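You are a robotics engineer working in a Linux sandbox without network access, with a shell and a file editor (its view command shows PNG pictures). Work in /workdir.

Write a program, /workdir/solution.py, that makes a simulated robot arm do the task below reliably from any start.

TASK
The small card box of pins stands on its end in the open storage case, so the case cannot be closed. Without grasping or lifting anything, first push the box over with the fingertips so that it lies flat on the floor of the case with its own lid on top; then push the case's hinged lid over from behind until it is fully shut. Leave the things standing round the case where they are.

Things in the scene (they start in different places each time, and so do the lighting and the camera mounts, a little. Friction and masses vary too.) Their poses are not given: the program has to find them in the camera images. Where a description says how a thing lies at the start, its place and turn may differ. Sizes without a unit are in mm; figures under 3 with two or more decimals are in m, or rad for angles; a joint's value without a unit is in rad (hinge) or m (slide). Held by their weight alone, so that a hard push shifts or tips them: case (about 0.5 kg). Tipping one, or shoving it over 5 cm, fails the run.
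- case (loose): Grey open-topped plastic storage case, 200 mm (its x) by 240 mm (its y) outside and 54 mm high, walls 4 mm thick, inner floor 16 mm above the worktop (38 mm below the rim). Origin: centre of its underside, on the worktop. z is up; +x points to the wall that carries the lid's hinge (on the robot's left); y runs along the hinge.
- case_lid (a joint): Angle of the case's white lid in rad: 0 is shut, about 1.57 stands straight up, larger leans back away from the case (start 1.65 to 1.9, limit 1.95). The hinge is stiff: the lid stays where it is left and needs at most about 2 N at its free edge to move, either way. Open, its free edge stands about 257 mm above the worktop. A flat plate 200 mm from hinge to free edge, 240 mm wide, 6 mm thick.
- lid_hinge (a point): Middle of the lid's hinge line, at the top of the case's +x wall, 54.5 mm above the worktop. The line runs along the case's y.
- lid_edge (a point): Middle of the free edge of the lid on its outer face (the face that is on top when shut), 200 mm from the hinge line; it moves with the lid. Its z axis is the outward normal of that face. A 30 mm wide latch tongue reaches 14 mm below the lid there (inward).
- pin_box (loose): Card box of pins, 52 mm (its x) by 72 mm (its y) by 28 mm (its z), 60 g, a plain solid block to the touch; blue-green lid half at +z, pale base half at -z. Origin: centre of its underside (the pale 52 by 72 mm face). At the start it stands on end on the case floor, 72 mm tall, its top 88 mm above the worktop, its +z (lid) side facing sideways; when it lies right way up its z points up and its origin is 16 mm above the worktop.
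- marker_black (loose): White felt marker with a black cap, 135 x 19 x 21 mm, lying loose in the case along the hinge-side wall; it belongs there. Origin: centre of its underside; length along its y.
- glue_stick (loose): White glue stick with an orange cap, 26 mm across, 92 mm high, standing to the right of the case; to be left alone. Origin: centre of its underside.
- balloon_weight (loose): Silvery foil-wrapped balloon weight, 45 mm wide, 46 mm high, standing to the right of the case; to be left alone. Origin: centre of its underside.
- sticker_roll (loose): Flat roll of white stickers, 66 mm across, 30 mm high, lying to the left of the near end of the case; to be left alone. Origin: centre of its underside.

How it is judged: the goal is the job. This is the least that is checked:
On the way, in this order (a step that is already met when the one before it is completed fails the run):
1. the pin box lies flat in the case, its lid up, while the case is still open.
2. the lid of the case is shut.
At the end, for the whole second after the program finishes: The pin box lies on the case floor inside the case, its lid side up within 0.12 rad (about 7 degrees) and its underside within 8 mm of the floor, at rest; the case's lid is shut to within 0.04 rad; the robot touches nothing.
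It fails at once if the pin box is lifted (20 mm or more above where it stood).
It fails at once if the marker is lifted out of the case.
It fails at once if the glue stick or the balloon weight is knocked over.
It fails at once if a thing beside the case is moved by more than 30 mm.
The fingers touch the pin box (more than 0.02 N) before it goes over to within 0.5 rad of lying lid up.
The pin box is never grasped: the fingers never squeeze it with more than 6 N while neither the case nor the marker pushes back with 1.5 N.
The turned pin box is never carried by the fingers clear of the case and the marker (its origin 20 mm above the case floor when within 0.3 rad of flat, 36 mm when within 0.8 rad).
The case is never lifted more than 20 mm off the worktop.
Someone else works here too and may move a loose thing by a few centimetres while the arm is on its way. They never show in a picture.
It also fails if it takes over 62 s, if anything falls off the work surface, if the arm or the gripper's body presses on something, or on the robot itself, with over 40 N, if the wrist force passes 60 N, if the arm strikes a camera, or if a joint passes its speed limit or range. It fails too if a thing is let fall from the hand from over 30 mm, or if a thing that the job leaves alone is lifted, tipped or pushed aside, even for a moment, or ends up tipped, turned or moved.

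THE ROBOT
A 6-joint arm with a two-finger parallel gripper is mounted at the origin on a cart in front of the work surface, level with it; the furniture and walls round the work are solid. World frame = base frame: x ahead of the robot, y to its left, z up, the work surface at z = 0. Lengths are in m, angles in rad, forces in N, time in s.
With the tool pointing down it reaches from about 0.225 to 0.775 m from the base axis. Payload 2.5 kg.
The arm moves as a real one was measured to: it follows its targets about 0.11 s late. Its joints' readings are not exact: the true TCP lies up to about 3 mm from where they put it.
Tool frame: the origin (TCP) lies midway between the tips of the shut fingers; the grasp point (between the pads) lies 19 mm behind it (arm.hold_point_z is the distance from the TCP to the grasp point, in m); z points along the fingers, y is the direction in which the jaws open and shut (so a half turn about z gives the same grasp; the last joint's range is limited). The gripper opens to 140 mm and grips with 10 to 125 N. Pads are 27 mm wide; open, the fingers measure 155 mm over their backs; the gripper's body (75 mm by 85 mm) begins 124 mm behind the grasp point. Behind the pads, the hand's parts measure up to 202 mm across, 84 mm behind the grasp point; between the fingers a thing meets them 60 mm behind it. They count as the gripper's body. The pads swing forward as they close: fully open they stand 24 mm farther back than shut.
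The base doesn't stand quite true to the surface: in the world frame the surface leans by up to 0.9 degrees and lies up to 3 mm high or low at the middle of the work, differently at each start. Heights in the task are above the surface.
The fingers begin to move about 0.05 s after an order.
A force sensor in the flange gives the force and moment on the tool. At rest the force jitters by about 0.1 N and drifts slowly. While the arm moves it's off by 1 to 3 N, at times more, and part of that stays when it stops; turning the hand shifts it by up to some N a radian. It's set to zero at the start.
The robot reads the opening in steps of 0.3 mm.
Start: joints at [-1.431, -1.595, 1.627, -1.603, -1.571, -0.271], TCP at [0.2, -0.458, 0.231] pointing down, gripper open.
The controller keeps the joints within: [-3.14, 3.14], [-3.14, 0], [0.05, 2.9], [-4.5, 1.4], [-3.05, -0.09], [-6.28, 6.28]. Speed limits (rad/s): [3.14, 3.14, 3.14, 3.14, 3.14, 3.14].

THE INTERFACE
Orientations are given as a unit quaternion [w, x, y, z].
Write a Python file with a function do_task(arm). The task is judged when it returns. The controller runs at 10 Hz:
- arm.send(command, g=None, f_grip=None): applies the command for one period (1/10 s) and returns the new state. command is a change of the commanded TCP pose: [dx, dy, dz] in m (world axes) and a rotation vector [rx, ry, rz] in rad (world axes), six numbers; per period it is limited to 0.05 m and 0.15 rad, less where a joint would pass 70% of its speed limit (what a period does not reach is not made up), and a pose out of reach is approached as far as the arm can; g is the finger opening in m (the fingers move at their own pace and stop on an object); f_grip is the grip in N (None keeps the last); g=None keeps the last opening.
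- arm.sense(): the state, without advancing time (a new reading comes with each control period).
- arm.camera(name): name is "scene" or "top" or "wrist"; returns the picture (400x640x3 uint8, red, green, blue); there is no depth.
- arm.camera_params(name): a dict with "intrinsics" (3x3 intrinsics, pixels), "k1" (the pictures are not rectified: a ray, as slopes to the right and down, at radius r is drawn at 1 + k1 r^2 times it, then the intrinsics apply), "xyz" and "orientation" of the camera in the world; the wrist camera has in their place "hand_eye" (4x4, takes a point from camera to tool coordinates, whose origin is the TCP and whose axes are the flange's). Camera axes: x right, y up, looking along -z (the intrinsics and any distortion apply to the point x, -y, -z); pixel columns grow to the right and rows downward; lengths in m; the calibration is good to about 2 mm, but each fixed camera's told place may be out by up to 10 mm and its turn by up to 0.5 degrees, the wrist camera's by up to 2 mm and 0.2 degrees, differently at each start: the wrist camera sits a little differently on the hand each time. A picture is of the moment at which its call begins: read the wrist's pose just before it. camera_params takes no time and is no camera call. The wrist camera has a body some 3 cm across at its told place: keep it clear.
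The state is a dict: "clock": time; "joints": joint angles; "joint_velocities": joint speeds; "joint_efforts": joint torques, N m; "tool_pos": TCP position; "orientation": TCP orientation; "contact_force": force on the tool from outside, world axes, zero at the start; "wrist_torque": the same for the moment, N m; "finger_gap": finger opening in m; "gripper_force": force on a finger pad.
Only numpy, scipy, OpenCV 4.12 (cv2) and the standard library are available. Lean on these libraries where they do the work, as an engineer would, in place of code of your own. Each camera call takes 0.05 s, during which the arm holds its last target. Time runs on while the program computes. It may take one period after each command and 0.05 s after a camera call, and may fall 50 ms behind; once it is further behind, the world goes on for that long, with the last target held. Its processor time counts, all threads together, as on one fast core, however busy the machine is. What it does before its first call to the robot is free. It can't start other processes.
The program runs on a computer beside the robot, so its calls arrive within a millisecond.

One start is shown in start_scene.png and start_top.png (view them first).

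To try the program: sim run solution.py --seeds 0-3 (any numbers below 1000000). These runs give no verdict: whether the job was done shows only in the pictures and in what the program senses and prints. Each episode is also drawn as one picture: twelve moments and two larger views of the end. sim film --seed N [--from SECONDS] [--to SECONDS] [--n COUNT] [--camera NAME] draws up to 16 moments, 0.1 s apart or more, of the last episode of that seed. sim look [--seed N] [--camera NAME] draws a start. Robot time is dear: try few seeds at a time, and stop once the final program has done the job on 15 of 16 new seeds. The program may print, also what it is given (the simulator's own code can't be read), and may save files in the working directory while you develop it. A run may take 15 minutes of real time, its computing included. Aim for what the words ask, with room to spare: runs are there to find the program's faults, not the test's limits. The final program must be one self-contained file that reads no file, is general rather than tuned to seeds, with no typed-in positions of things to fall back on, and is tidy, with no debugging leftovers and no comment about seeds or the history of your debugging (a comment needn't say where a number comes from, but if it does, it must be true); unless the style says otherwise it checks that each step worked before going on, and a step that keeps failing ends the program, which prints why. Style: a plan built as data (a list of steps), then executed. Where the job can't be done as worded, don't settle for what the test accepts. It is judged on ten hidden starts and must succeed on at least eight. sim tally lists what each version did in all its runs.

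View /workdir/start_scene.png

View /workdir/start_top.png

```bash
cd /workdir; ls -la; sim --help; sim run --help; sim look --help; sim film --help; python3 -V; nproc
```

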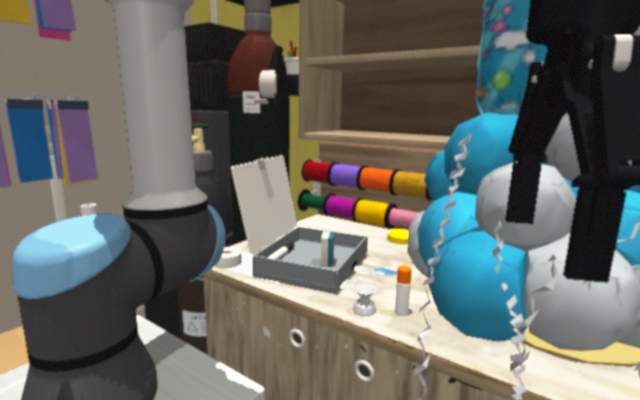

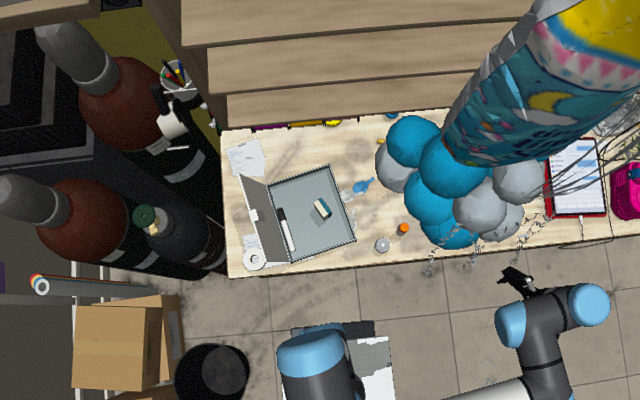

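```text
total 812
drwxr-xr-x  3 agent agent   4096 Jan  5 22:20 .
drwxr-xr-x 23 root  root    4096 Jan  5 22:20 ..
drwxr-xr-x  2 agent agent   4096 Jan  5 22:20 pics
-rw-r--r--  1 agent agent 363838 Jan  1  1970 start_scene.png
-rw-r--r--  1 agent agent 453169 Jan  1  1970 start_top.png
usage: sim [-h] {run,look,film,tally} ...

positional arguments:
  {run,look,film,tally}

options:
  -h, --help            show this help message and exit
usage: sim run [-h] [--seeds SEEDS] [--film] program

positional arguments:
  program

options:
  -h, --help     show this help message and exit
  --seeds SEEDS
  --film
usage: sim look [-h] [--seed SEED] [--camera CAMERA]

options:
  -h, --help       show this help message and exit
  --seed SEED
  --camera CAMERA
usage: sim film [-h] [--seed SEED] [--from START] [--to STOP] [--n N]
                [--camera CAMERA]

options:
  -h, --help       show this help message and exit
  --seed SEED
  --from START
  --to STOP
  --n N
  --camera CAMERA
Python 3.13.15
4
```

```bash
cd /workdir; for s in 1 2 3 4 5 6; do sim look --seed $s --camera top; done; sim look --seed 1 --camera wrist; sim look --seed 1; ls pics; sim tally
mkdir -p dev; cat > probe.py <<'E'
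import numpy as np, cv2, pickle
def do_task(arm):
    print(arm.sense(), arm.hold_point_z, dir(arm))
    for c in ("scene","top","wrist"):
        print(c, arm.camera_params(c))
E
sim run probe.py --seeds 0
```

```text
picture: /workdir/pics/look_1.png
picture: /workdir/pics/look_2.png
picture: /workdir/pics/look_3.png
picture: /workdir/pics/look_4.png
picture: /workdir/pics/look_5.png
picture: /workdir/pics/look_6.png
picture: /workdir/pics/look_7.png
picture: /workdir/pics/look_8.png
look_1.png
look_2.png
look_3.png
look_4.png
look_5.png
look_6.png
look_7.png
look_8.png
no runs yet
seed 0: ran (1.3 s)
  peaks (forces smoothed over 0.04 s; joint_speed as a share of its limit): {'wrist_N': 0.05, 'joint_speed': 0.0}
  printed:
    {'clock': 0.0, 'joints': array([-1.431312, -1.5945  ,  1.627224, -1.6035  , -1.5708  , -0.27132 ]), 'joint_velocities': array([ 0.00117097, -0.0006222 , -0.00270173, -0.00076092, -0.00240602,
           -0.00039214]), 'joint_efforts': array([-1.16039558e-01, -2.22065011e+01, -2.37096208e+01, -2.68700774e+00,
           -1.51919297e-02,  1.66033501e-02]), 'tool_pos': array([ 0.19967065, -0.45840139,  0.23118706]), 'orientation': array([-6.43407217e-06,  8.36464842e-01, -5.48020591e-01, -8.07901429e-06]), 'contact_force': array([0., 0., 0.]), 'wrist_torque': array([-6.50960696e-05, -9.15922496e-04,  5.54051043e-04]), 'gripper_force': 0.0, 'finger_gap': 0.14005599999999999} 0.0188 ['Unreachable', '__class__', '__delattr__', '__dict__', '__dir__', '__doc__', '__eq__', '__format__', '__ge__', '__getattribute__', '__getstate__', '__gt__', '__hash__', '__init__', '__init_subclass__', '__le__', '__lt__', '__module__', '__ne__', '__new__', '__reduce__', '__reduce_ex__', '__repr__', '__setattr__', '__sizeof__', '__str__', '__subclasshook__', '__weakref__', 'camera', 'camera_params', 'hold_point_z', 'send', 'sense']
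    scene {'intrinsics': array([[376.77400001,   0.        , 319.52214452],
           [  0.        , 376.77400001, 196.16009303],
           [  0.        ,   0.        ,   1.        ]]), 'k1': -0.0025476817462101375, 'xyz': array([-0.16568846, -0.48363851,  0.36132307]), 'orientation': array([ 0.68468282,  0.55231424, -0.27970838, -0.38460582])}
    top {'intrinsics': array([[497.64434746,   0.        , 327.51677789],
           [  0.        , 497.64434746, 195.88648491],
           [  0.        ,   0.        ,   1.        ]]), 'k1': -0.12374542463048126, 'xyz': array([ 0.28860694, -0.00581682,  1.45867613]), 'orientation': array([-0.70369496, -0.06842563,  0.06403906,  0.70429421])}
    wrist {'intrinsics': array([[310.82065222,   0.        , 317.61469417],
           [  0.        , 310.82065222, 201.2004295 ],
           [  0.        ,   0.        ,   1.        ]]), 'k1': -0.003695176406878606, 'hand_eye': array([[-5.06826027e-04,  9.76566254e-01,  2.15216390e-01,
             7.07495001e-02],
           [ 9.99999866e-01,  4.73254665e-04,  2.07518691e-04,
             1.68293166e-02],
           [ 1.00803591e-04,  2.15216466e-01, -9.76566364e-01,
            -2.25007123e-01],
           [ 0.00000000e+00,  0.00000000e+00,  0.00000000e+00,
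             1.00000000e+00]])}
1 run
```

```bash
cd /workdir; python3 -c "
import cv2,numpy as np
ims=[cv2.resize(cv2.imread(f'pics/look_{i}.png')[100:300,200:460],None,fx=2.5,fy=2.5,interpolation=cv2.INTER_CUBIC) for i in range(1,7)]
cv2.imwrite('dev/m.png',np.vstack([np.hstack(ims[:3]),np.hstack(ims[3:])]))"; ls pics
```

View /workdir/dev/m.png

View /workdir/pics/look_7.png

```text
look_1.png
look_2.png
look_3.png
look_4.png
look_5.png
look_6.png
look_7.png
look_8.png
```

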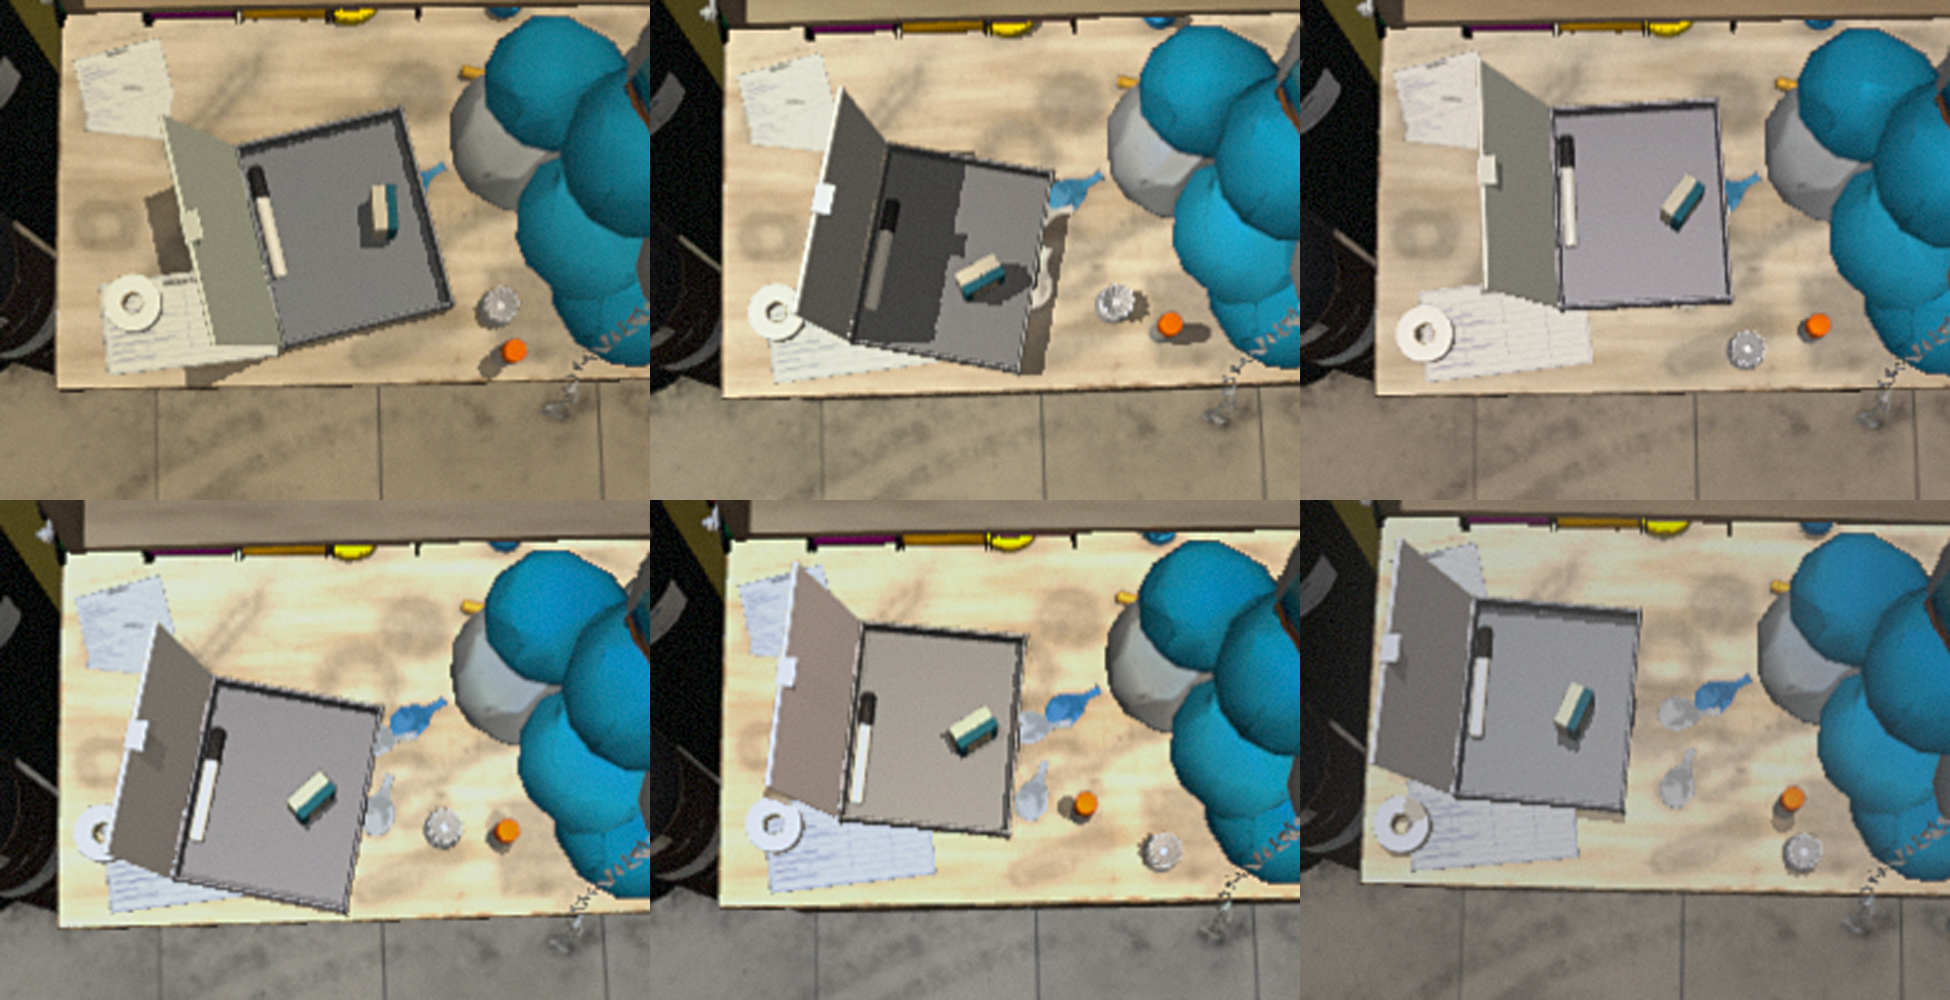

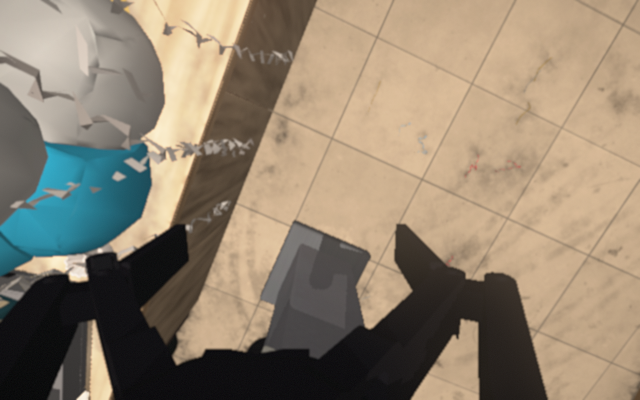

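```bash
cd /workdir; mkdir -p dev/top; for s in $(seq 0 39); do f=$(sim look --seed $s --camera top | awk '{print $2}'); mv $f dev/top/$s.png; done
python3 -c "
import cv2,numpy as np
ims=[cv2.putText(cv2.resize(cv2.imread(f'dev/top/{i}.png')[110:290,200:420],None,fx=1.5,fy=1.5,interpolation=cv2.INTER_CUBIC),str(i),(5,20),0,.6,(0,0,255),2) for i in range(7,37)]
cv2.imwrite('dev/m.png',np.vstack([np.hstack(ims[k:k+6]) for k in range(0,30,6)]))"
cat > dev/tri.py <<'E'
import numpy as np
from scipy.spatial.transform import Rotation as R
def cam(f,cx,cy,k,p,q): return f,cx,cy,k,np.array(p),R.from_quat(q,scalar_first=True).as_matrix()
S=cam(376.8,319.5,196.2,0,[-0.16568846,-0.48363851,0.36132307],[0.68468282,0.55231424,-0.27970838,-0.38460582])
T=cam(497.6,327.5,195.9,-.1237,[0.28860694,-0.00581682,1.45867613],[-0.70369496,-0.06842563,0.06403906,0.70429421])
def ray(c,u,v):
    d=np.array([u-c[1],v-c[2]])/c[0];x=d.copy()
    for _ in range(9):x=d/(1+c[3]*x@x)
    r=c[5]@[x[0],-x[1],-1];return r/np.linalg.norm(r)
def tri(a,b):
    r,s=ray(S,*a),ray(T,*b);t=np.linalg.lstsq(np.c_[r,-s],T[4]-S[4],rcond=None)[0]
    return (S[4]+t[0]*r).round(3),(T[4]+t[1]*s).round(3)
for n,a,b in [('glue',(404,268),(404,228)),('gauge',(268,83),(172,124)),('shelf low corner',(304,135),(226,96)),('shelf 2',(304,60),(214,48)),('near balloon',(482,285),(452,222)),('blue2',(460,232),(430,200)),('white left',(435,240),(398,168)),('top balloon',(490,160),(452,168)),('pen cup',(292,62),(175,75))]: print(n,tri(a,b))
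for uv in [(229,278),(222,130),(500,250)]:
    r=ray(T,*uv);print(T[4]-r*T[4][2]/r[2])
E
python3 dev/tri.py; python3 -c "import scipy;print(scipy.__version__)"
```

View /workdir/dev/m.png

```text
glue (array([ 0.475, -0.242,  0.053]), array([ 0.463, -0.216,  0.048]))
gauge (array([0.709, 0.265, 0.432]), array([0.644, 0.341, 0.435]))
shelf low corner (array([0.807, 0.217, 0.274]), array([0.775, 0.261, 0.27 ]))
shelf 2 (array([0.817, 0.209, 0.497]), array([0.794, 0.243, 0.494]))
near balloon (array([ 0.487, -0.379,  0.045]), array([ 0.481, -0.357,  0.039]))
blue2 (array([ 0.547, -0.325,  0.116]), array([ 0.534, -0.282,  0.105]))
white left (array([ 0.657, -0.246,  0.05 ]), array([ 0.641, -0.204,  0.041]))
top balloon (array([ 0.602, -0.361,  0.248]), array([ 0.593, -0.316,  0.234]))
pen cup (array([0.796, 0.24 , 0.493]), array([0.733, 0.323, 0.492]))
[0.32189804 0.2909685  0.        ]
[0.77326936 0.32917829 0.        ]
[ 0.40145288 -0.50839727  0.        ]
1.16.1
```

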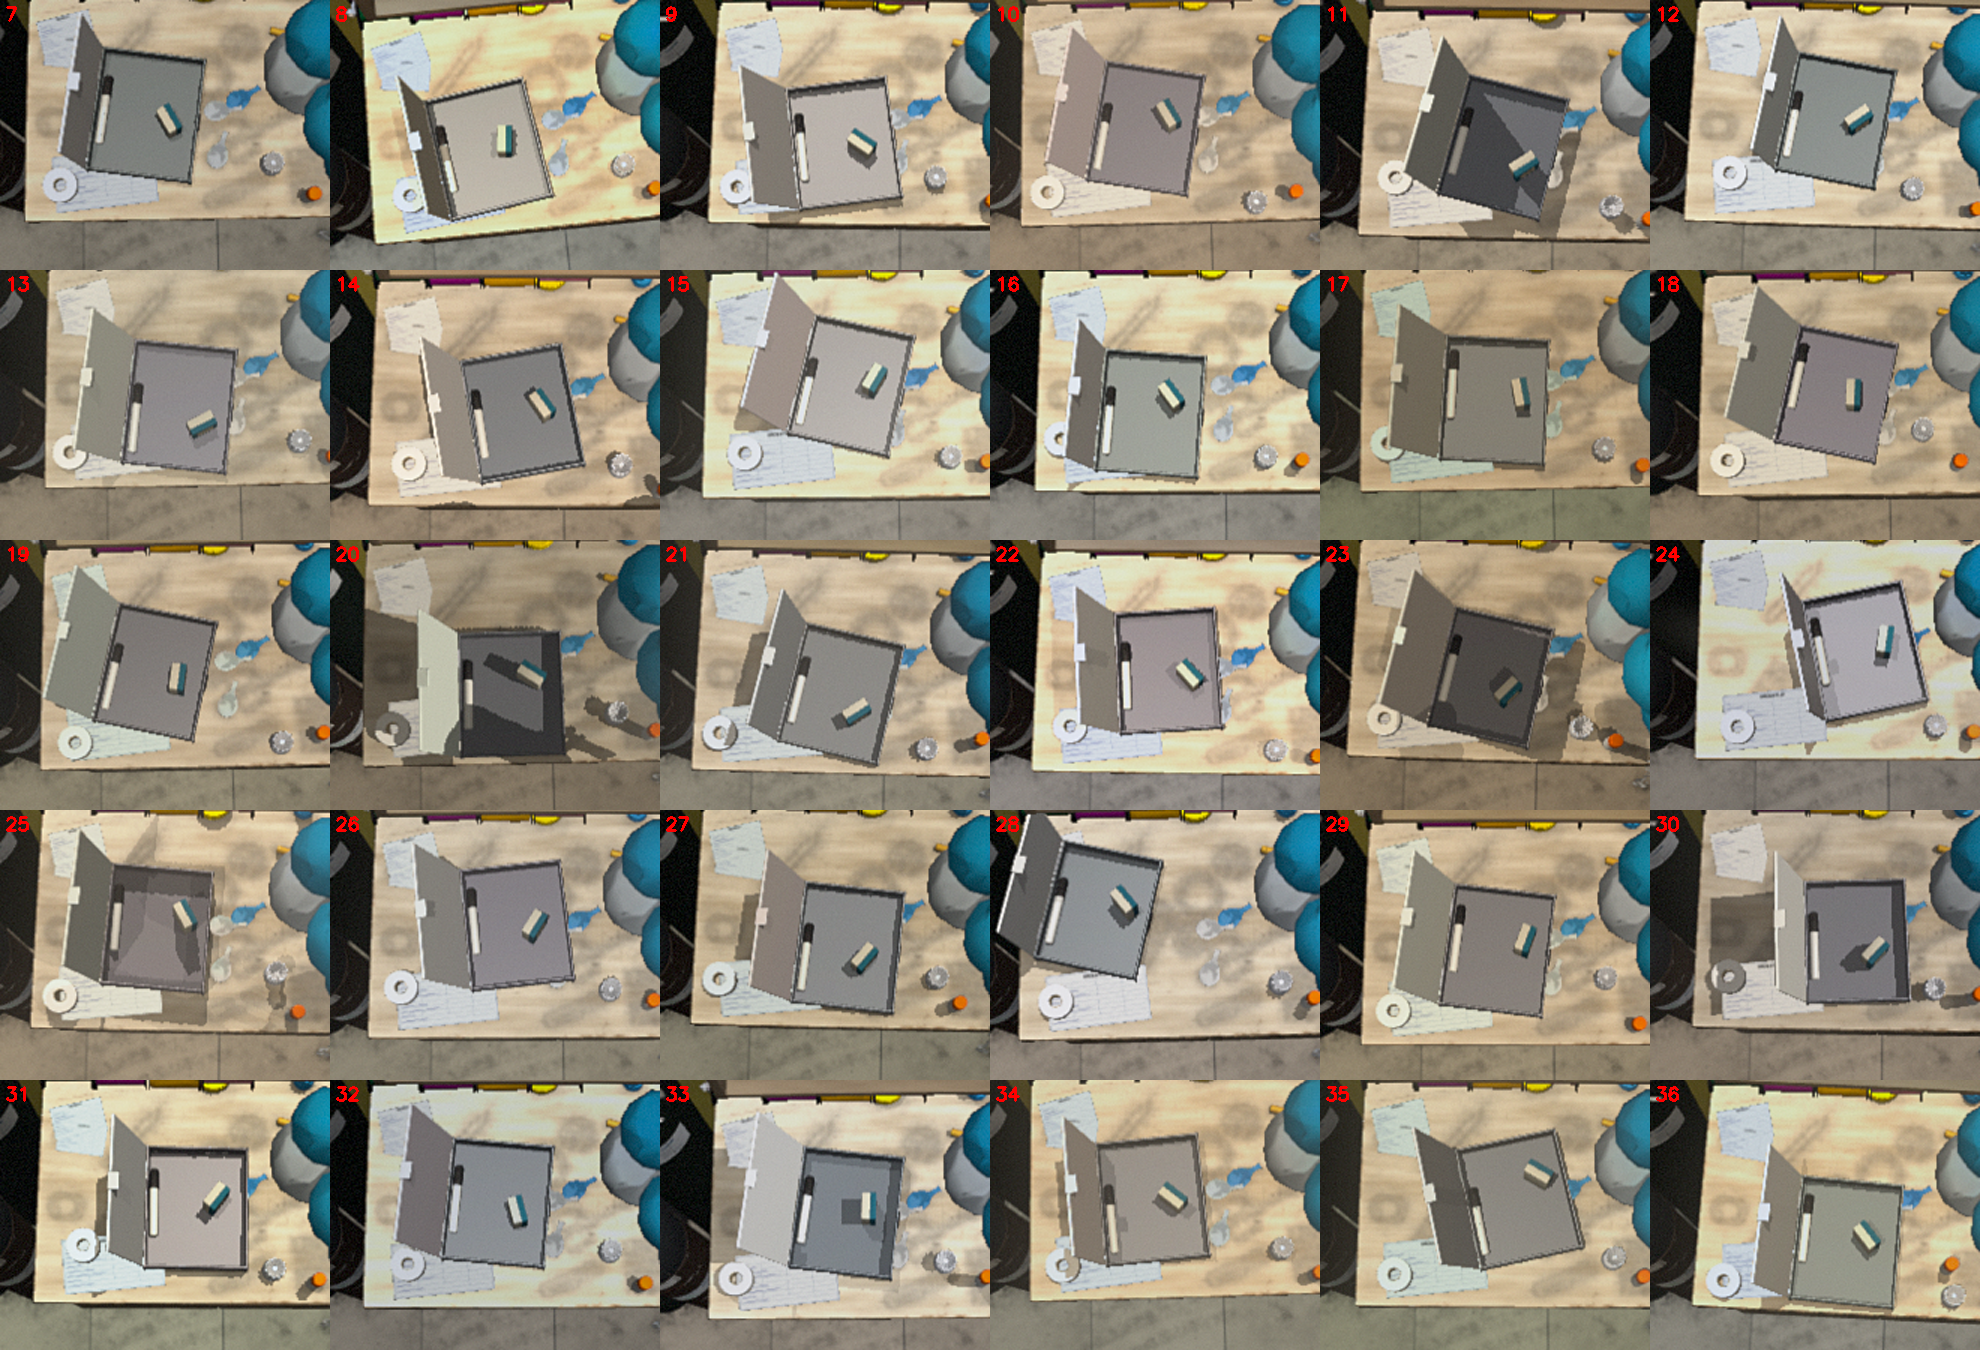

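```bash
cd /workdir; cat > dev/base.py <<'E'
import cv2
import numpy as np
from scipy import ndimage, optimize
from scipy.spatial.transform import Rotation

CASE_HALF = np.array([0.100, 0.120])
WALL, FLOOR_Z, RIM_Z, HINGE_Z = 0.004, 0.016, 0.054, 0.0545
LID_LENGTH, LID_THICKNESS = 0.200, 0.006
DT = 0.1
UP = np.array([0.0, 0.0, 1.0])

def heading(yaw):
    return np.array([np.cos(yaw), np.sin(yaw), 0.0])

def about_z(yaw):
    return np.column_stack([heading(yaw), heading(yaw + np.pi / 2), UP])

def from_quat(q):
    return Rotation.from_quat(np.roll(q, -1))

def pointing_down(yaw):
    return Rotation.from_matrix(np.column_stack([heading(yaw), heading(yaw - np.pi / 2), -UP]))

class View:
    def __init__(self, image, params, state):
        self.image = image
        self.K, self.k1 = params["intrinsics"], params["k1"]
        if "hand_eye" in params:
            tool = from_quat(state["orientation"]).as_matrix()
            self.axes = tool @ params["hand_eye"][:3, :3]
            self.eye = tool @ params["hand_eye"][:3, 3] + state["tool_pos"]
        else:
            self.axes, self.eye = from_quat(params["orientation"]).as_matrix(), params["xyz"]
    def project(self, points):
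        local = (points - self.eye) @ self.axes
        slope = local[..., :2] * [1, -1] / np.maximum(-local[..., 2:], 1e-3)
        slope = slope * (1 + self.k1 * np.minimum((slope ** 2).sum(-1, keepdims=True), 2.0))
        return slope @ self.K[:2, :2].T + self.K[:2, 2]

def rim_candidates(view, centre, reach, yaws, cell, count=8):
    log = np.log(cv2.GaussianBlur(view.image, (0, 0), 0.7).astype(np.float32) + 15)
    n = int((reach + 0.13) / cell)
    ticks = np.arange(-n, n + 1) * cell
    grid = np.stack([*np.meshgrid(ticks, ticks, indexing="ij"), np.full((len(ticks),) * 2, RIM_Z)], -1)
    half = np.round((CASE_HALF - WALL / 2) / cell).astype(int)
    found = []
    for yaw in yaws:
        world = grid @ about_z(yaw).T + [*centre, 0]
        flat = cv2.remap(log, view.project(world).astype(np.float32), None, cv2.INTER_LINEAR, borderMode=cv2.BORDER_REPLICATE)
        score = 1.0
        for axis in (0, 1):
            step = np.abs(ndimage.uniform_filter1d(np.gradient(flat, axis=axis), 7, axis=1 - axis)).max(-1)
            line = ndimage.uniform_filter1d(step / (step + 0.08), 2 * half[1 - axis], axis=1 - axis)
            line = ndimage.maximum_filter1d(line, 3, axis=axis) + line
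            score = score * np.roll(line, half[axis], axis) * np.roll(line, -half[axis], axis)
        score[np.hypot(grid[..., 0], grid[..., 1]) > reach] = 0
        best = np.unravel_index(score.argmax(), score.shape)
        found.append((score[best]**.25/2, *world[best][:2], yaw))
    return sorted(found, reverse=True)[:count]
E
cat > dev/t1.py <<'E'
from base import *
import time
P={'intrinsics':np.array([[497.6,0,327.5],[0,497.6,195.9],[0,0,1]]),'k1':-.1237,'xyz':np.array([0.28860694,-0.00581682,1.45867613]),'orientation':np.array([-0.70369496,-0.06842563,0.06403906,0.70429421])}
o=[]
for s in range(40):
    im=cv2.imread(f'top/{s}.png');v=View(im[...,::-1].copy(),P,None)
    t=time.process_time();c=rim_candidates(v,(0.5,0),0.28,np.pi/2+np.arange(-.6,.61,.04),.004)[0];print(s,np.round(c,3),round(time.process_time()-t,2))
    q=np.array([[1,1],[1,-1],[-1,-1],[-1,1]])*CASE_HALF
    w=np.c_[q,[RIM_Z]*4]@about_z(c[3]).T+[c[1],c[2],0]
    cv2.polylines(im,[v.project(w).round().astype(np.int32)],True,(0,0,255),1);o.append(im[110:290,200:420])
cv2.imwrite('m.png',np.vstack([np.hstack(o[k:k+8]) for k in range(0,40,8)]))
E
cd dev; python3 t1.py
```

View /workdir/dev/m.png

```text
0 [ 0.732  0.507 -0.006  1.331] 0.22
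1 [ 0.714  0.565 -0.029  1.811] 0.22
2 [0.696 0.537 0.021 1.371] 0.22
3 [ 0.734  0.593 -0.024  1.611] 0.22
4 [0.73  0.489 0.047 1.371] 0.22
5 [0.748 0.564 0.047 1.491] 0.22
6 [0.7   0.603 0.08  1.491] 0.22
7 [0.764 0.579 0.087 1.451] 0.22
8 [0.737 0.514 0.061 1.811] 0.21
9 [0.716 0.53  0.016 1.691] 0.22
10 [0.714 0.552 0.073 1.411] 0.22
11 [0.702 0.521 0.02  1.331] 0.21
12 [0.747 0.568 0.015 1.371] 0.21
13 [0.666 0.546 0.02  1.491] 0.21
14 [ 0.7    0.524 -0.     1.731] 0.21
15 [0.705 0.575 0.002 1.331] 0.21
16 [0.731 0.529 0.062 1.491] 0.22
17 [0.683 0.557 0.03  1.531] 0.22
18 [0.709 0.567 0.007 1.371] 0.22
19 [0.752 0.551 0.071 1.371] 0.21
20 [0.724 0.503 0.024 1.611] 0.21
21 [0.708 0.51  0.022 1.331] 0.22
22 [0.723 0.554 0.028 1.651] 0.22
23 [0.76  0.54  0.044 1.331] 0.22
24 [ 0.76   0.593 -0.034  1.771] 0.22
25 [0.651 0.578 0.07  1.491] 0.21
26 [0.717 0.579 0.01  1.691] 0.21
27 [0.733 0.534 0.012 1.451] 0.21
28 [0.756 0.617 0.156 1.371] 0.21
29 [0.722 0.527 0.025 1.451] 0.21
30 [ 0.742  0.544 -0.024  1.571] 0.21
31 [ 0.767  0.56  -0.006  1.531] 0.22
32 [0.747 0.564 0.043 1.491] 0.22
33 [0.775 0.542 0.015 1.451] 0.21
34 [0.684 0.568 0.054 1.651] 0.21
35 [ 0.699  0.573 -0.018  1.771] 0.21
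36 [ 0.703  0.495 -0.012  1.491] 0.21
37 [ 0.742  0.501 -0.012  1.651] 0.21
38 [0.691 0.495 0.08  1.531] 0.21
39 [0.75  0.54  0.045 1.491] 0.22
```

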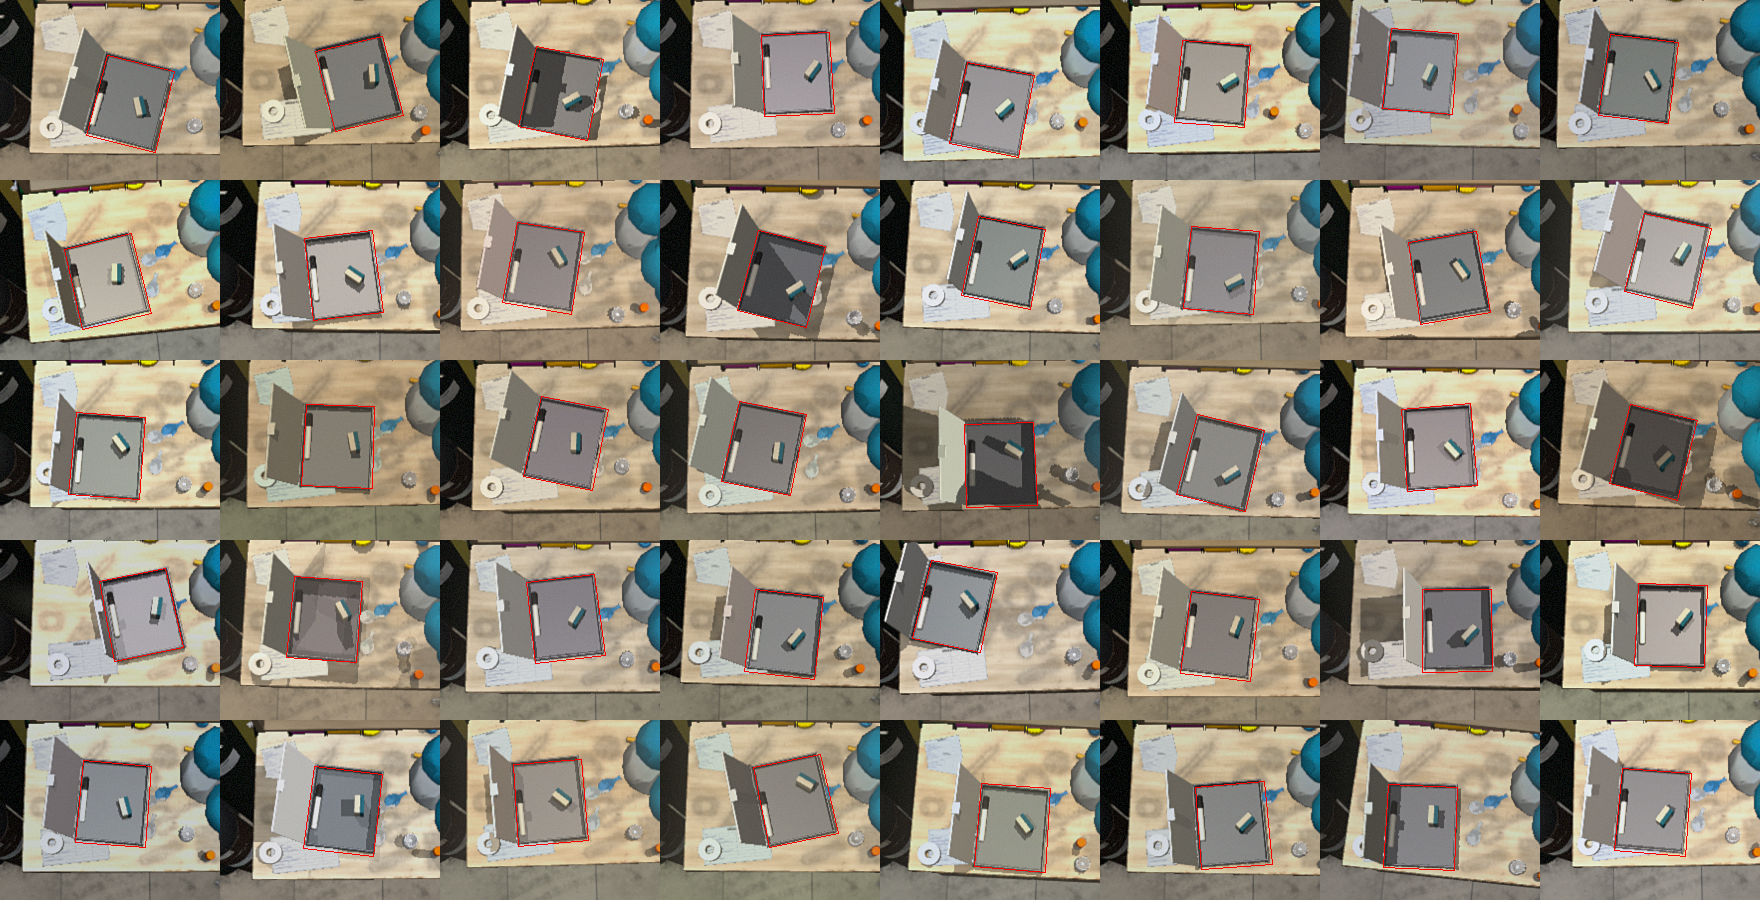

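```bash
cd /workdir; mkdir -p dev/data; cat dev/base.py > probe.py; cat >> probe.py <<'E'
import pickle,time
def do_task(arm):
    s=arm.sense(); pos=s['tool_pos'].copy(); rot=from_quat(s['orientation']); rec=[]
    def look(n):
        st=arm.sense();p=arm.camera_params(n);im=arm.camera(n);rec.append((n,im,p,st));return View(im,p,st)
    def move(p,r,g=0.0,v=0.25):
        nonlocal pos,rot
        d=np.array(p)-pos;w=(r*rot.inv()).as_rotvec()
        n=int(max(np.linalg.norm(d)/v,np.linalg.norm(w)/0.8,0.5)/DT)+1
        f=np.diff((1-np.cos(np.linspace(0,np.pi,n+1)))/2)
        for k in f: arm.send(np.r_[d*k,w*k],g=g)
        pos=np.array(p);rot=r
        e=[]
        for k in range(5):
            s=arm.send(np.zeros(6));e.append(np.linalg.norm(s['tool_pos']-pos)*1e3)
        print(round(s['clock'],1),np.round(e,2),round((from_quat(s['orientation'])*rot.inv()).magnitude(),4),s['contact_force'].round(2),s['joints'].round(2),s['finger_gap'])
    c=rim_candidates(look('top'),(0.5,0),0.28,np.pi/2+np.arange(-.6,.61,.04),.004)[0];print(c);look('scene')
    C=np.array([c[1],c[2],0]);yaw=c[3];X=heading(yaw)
    move([0.24,-0.22,0.33],pointing_down(-1.3))
    move([0.38,-0.02,0.33],pointing_down(yaw-np.pi))
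    move(C+0.07*X+.30*UP,pointing_down(yaw-np.pi));look('wrist');look('top');look('scene')
    move(C+0.02*X+.20*UP,pointing_down(yaw-np.pi));look('wrist')
    move(C+0.0*X+.12*UP,pointing_down(yaw-np.pi),g=0.02);look('wrist')
    move(C-0.07*X+.11*UP,pointing_down(yaw-np.pi),g=0.02);look('wrist');look('top');look('scene')
    move(C-0.07*X+.11*UP,pointing_down(yaw-np.pi/2),g=0.0);look('wrist')
    move(C+0.03*X+.30*UP+0.06*heading(yaw+np.pi/2),pointing_down(yaw-np.pi/2),g=0.0);look('wrist')
    pickle.dump(rec,open(f'/workdir/dev/data/p_{c[1]:.3f}_{c[2]:.3f}.pk','wb'))
E
sim run probe.py --seeds 23;sim run probe.py --seeds 5; ls dev/data pics
cd dev; python3 -c "
import pickle,glob,cv2,numpy as np
ims=[r[1][...,::-1] for f in sorted(glob.glob('data/p_*')) for r in pickle.load(open(f,'rb')) if r[0]=='wrist']
cv2.imwrite('m.png',np.vstack([np.hstack(ims[k:k+3]) for k in range(0,len(ims),3)]))"
```

View /workdir/dev/m.png

```text
seed 23: ran (13.73 s, 0.23 s of it while the program computed)
  peaks (forces smoothed over 0.04 s; joint_speed as a share of its limit): {'wrist_N': 1.77, 'joint_speed': 0.61}
  printed:
    (np.float32(0.7418413), np.float64(0.5172704198918203), np.float64(0.004661823330008955), np.float64(1.3707963267948968))
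    1.9 [1.36 0.17 0.02 0.01 0.01] 0.0 [ 0.05 -0.98 -0.32] [-1.17 -2.    1.67 -1.25 -1.57  0.13] 0.0
    3.4 [1.56 0.18 0.03 0.02 0.02] 0.0 [-0.46 -4.62 -0.11] [-0.41 -1.86  1.59 -1.3  -1.57  1.36] 0.0
    4.7 [1.81 0.26 0.07 0.03 0.01] 0.0 [-0.38 -4.5   0.25] [-0.12 -1.5   1.35 -1.42 -1.57  1.66] 0.0
    6.0 [1.69 0.19 0.03 0.02 0.02] 0.0 [-0.32 -3.52  0.34] [-0.21 -1.54  1.65 -1.68 -1.57  1.56] 0.0
    7.1 [1.23 0.14 0.04 0.01 0.01] 0.0 [-0.29 -4.78 -0.18] [-0.25 -1.51  1.83 -1.89 -1.57  1.52] 0.02009
    8.3 [1.12 0.1  0.01 0.01 0.01] 0.0 [-0.51 -3.9   0.17] [-0.39 -1.52  1.87 -1.92 -1.57  1.38] 0.02009
    10.9 [0.01 0.02 0.01 0.01 0.02] 0.0001 [-5.22  5.85  0.04] [-0.39 -1.52  1.87 -1.92 -1.57 -0.19] 0.0
    12.4 [1.59 0.18 0.04 0.02 0.02] 0.0 [-5.04  5.8  -0.37] [-0.19 -1.67  1.52 -1.42 -1.57  0.01] 0.0
seed 23 drawn, picture: /workdir/pics/film_2_23.png
1 run
seed 5: ran (13.82 s, 0.23 s of it while the program computed)
  peaks (forces smoothed over 0.04 s; joint_speed as a share of its limit): {'wrist_N': 1.79, 'joint_speed': 0.57}
  printed:
    (np.float32(0.7619667), np.float64(0.5559356885268021), np.float64(0.029516076111715396), np.float64(1.450796326794897))
    1.9 [1.38 0.16 0.03 0.01 0.01] 0.0001 [ 0.63 -0.27  0.12] [-1.17 -2.    1.67 -1.25 -1.57  0.13] 0.0
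    3.4 [1.56 0.19 0.04 0.01 0.01] 0.0 [ 1.97 -0.43 -0.44] [-0.41 -1.86  1.59 -1.3  -1.57  1.28] 0.0
    4.8 [1.76 0.29 0.08 0.03 0.01] 0.0 [ 2.39 -0.07  0.18] [-0.06 -1.41  1.25 -1.41 -1.57  1.63] 0.0
    6.1 [1.65 0.16 0.03 0.   0.01] 0.0 [ 2.68 -0.15  0.43] [-0.15 -1.44  1.55 -1.67 -1.57  1.54] 0.0
    7.2 [1.21 0.12 0.03 0.02 0.02] 0.0001 [ 2.37  0.1  -0.2 ] [-0.19 -1.41  1.72 -1.88 -1.57  1.5 ] 0.02009
    8.4 [1.1  0.08 0.01 0.01 0.03] 0.0001 [ 2.48  0.31 -0.28] [-0.32 -1.42  1.76 -1.91 -1.57  1.37] 0.02009
    11.0 [0.01 0.01 0.03 0.01 0.02] 0.0001 [-2.31 -2.85  0.11] [-0.32 -1.42  1.76 -1.91 -1.57 -0.2 ] 0.0
    12.5 [1.56 0.15 0.03 0.01 0.02] 0.0001 [-2.45 -3.53 -0.21] [-0.14 -1.57  1.43 -1.43 -1.57 -0.02] 0.0
seed 5 drawn, picture: /workdir/pics/film_3_5.png
1 run
dev/data:
p_0.517_0.005.pk
p_0.556_0.030.pk

pics:
film_2_23.png
film_3_5.png
look_1.png
look_2.png
look_3.png
look_4.png
look_5.png
look_6.png
look_7.png
look_8.png
```

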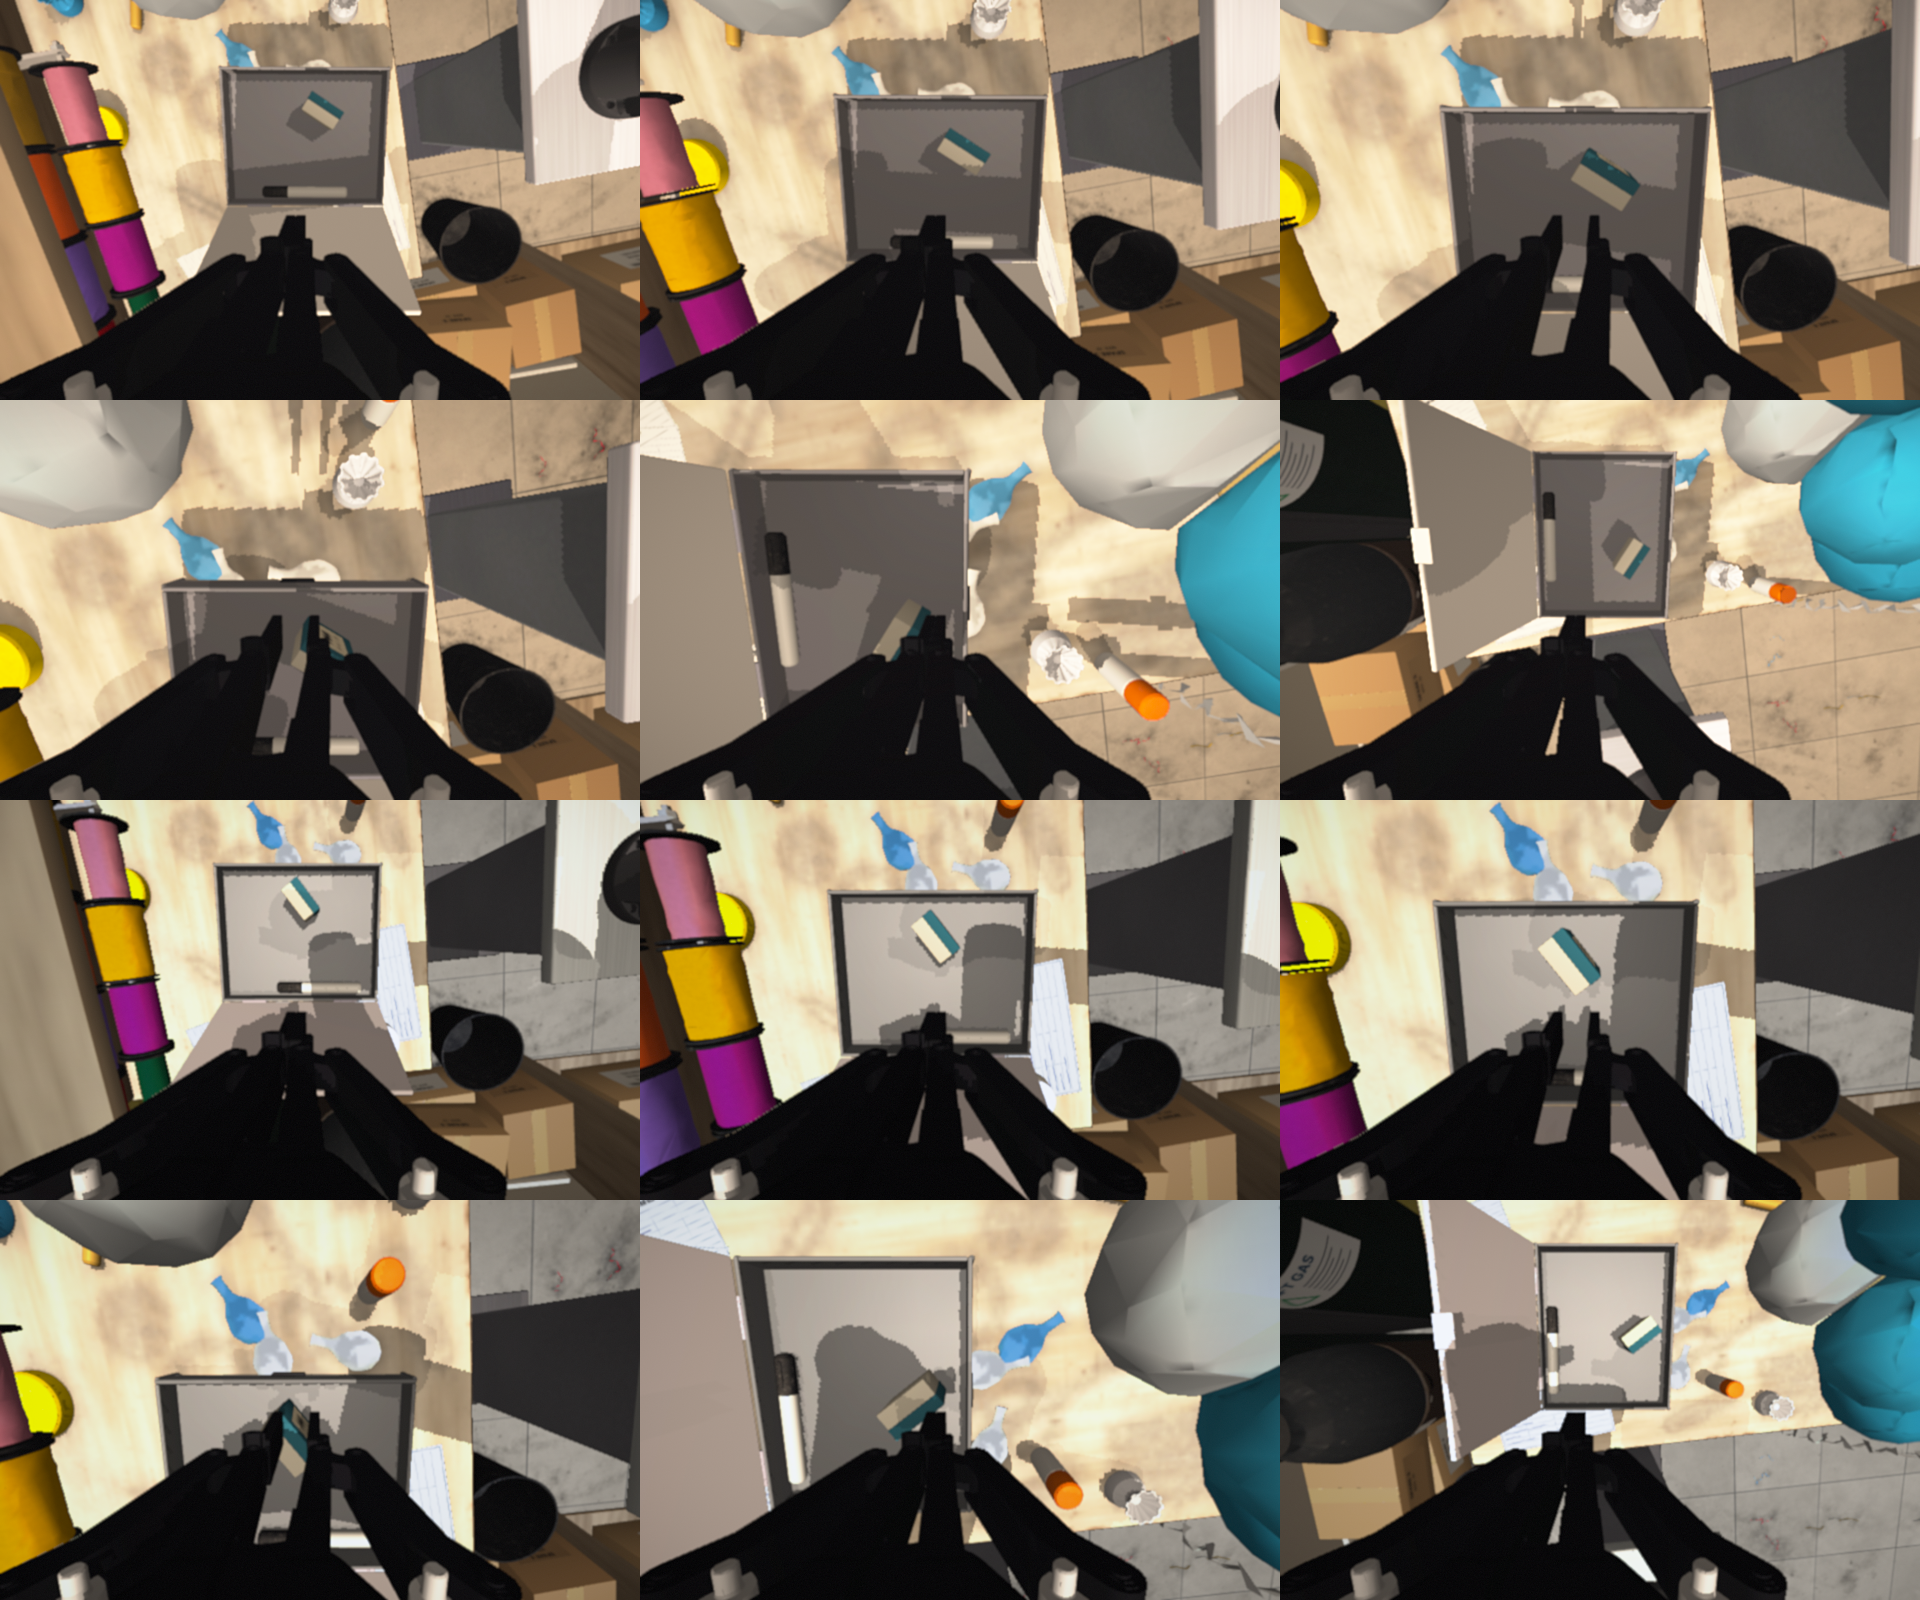

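```bash
cd /workdir/dev; python3 -c "
import pickle,glob,cv2,numpy as np
r=pickle.load(open('data/p_0.556_0.030.pk','rb'))
a=cv2.resize(r[0][1][20:300,60:340,::-1],None,fx=3.5,fy=3.5,interpolation=cv2.INTER_CUBIC);b=cv2.resize(r[1][1][0:280,150:430,::-1],None,fx=3.5,fy=3.5,interpolation=cv2.INTER_CUBIC)
cv2.imwrite('m.png',(255*(np.hstack([a,b])/255)**.6).astype(np.uint8))"
```

View /workdir/dev/m.png

View /workdir/pics/film_3_5.png

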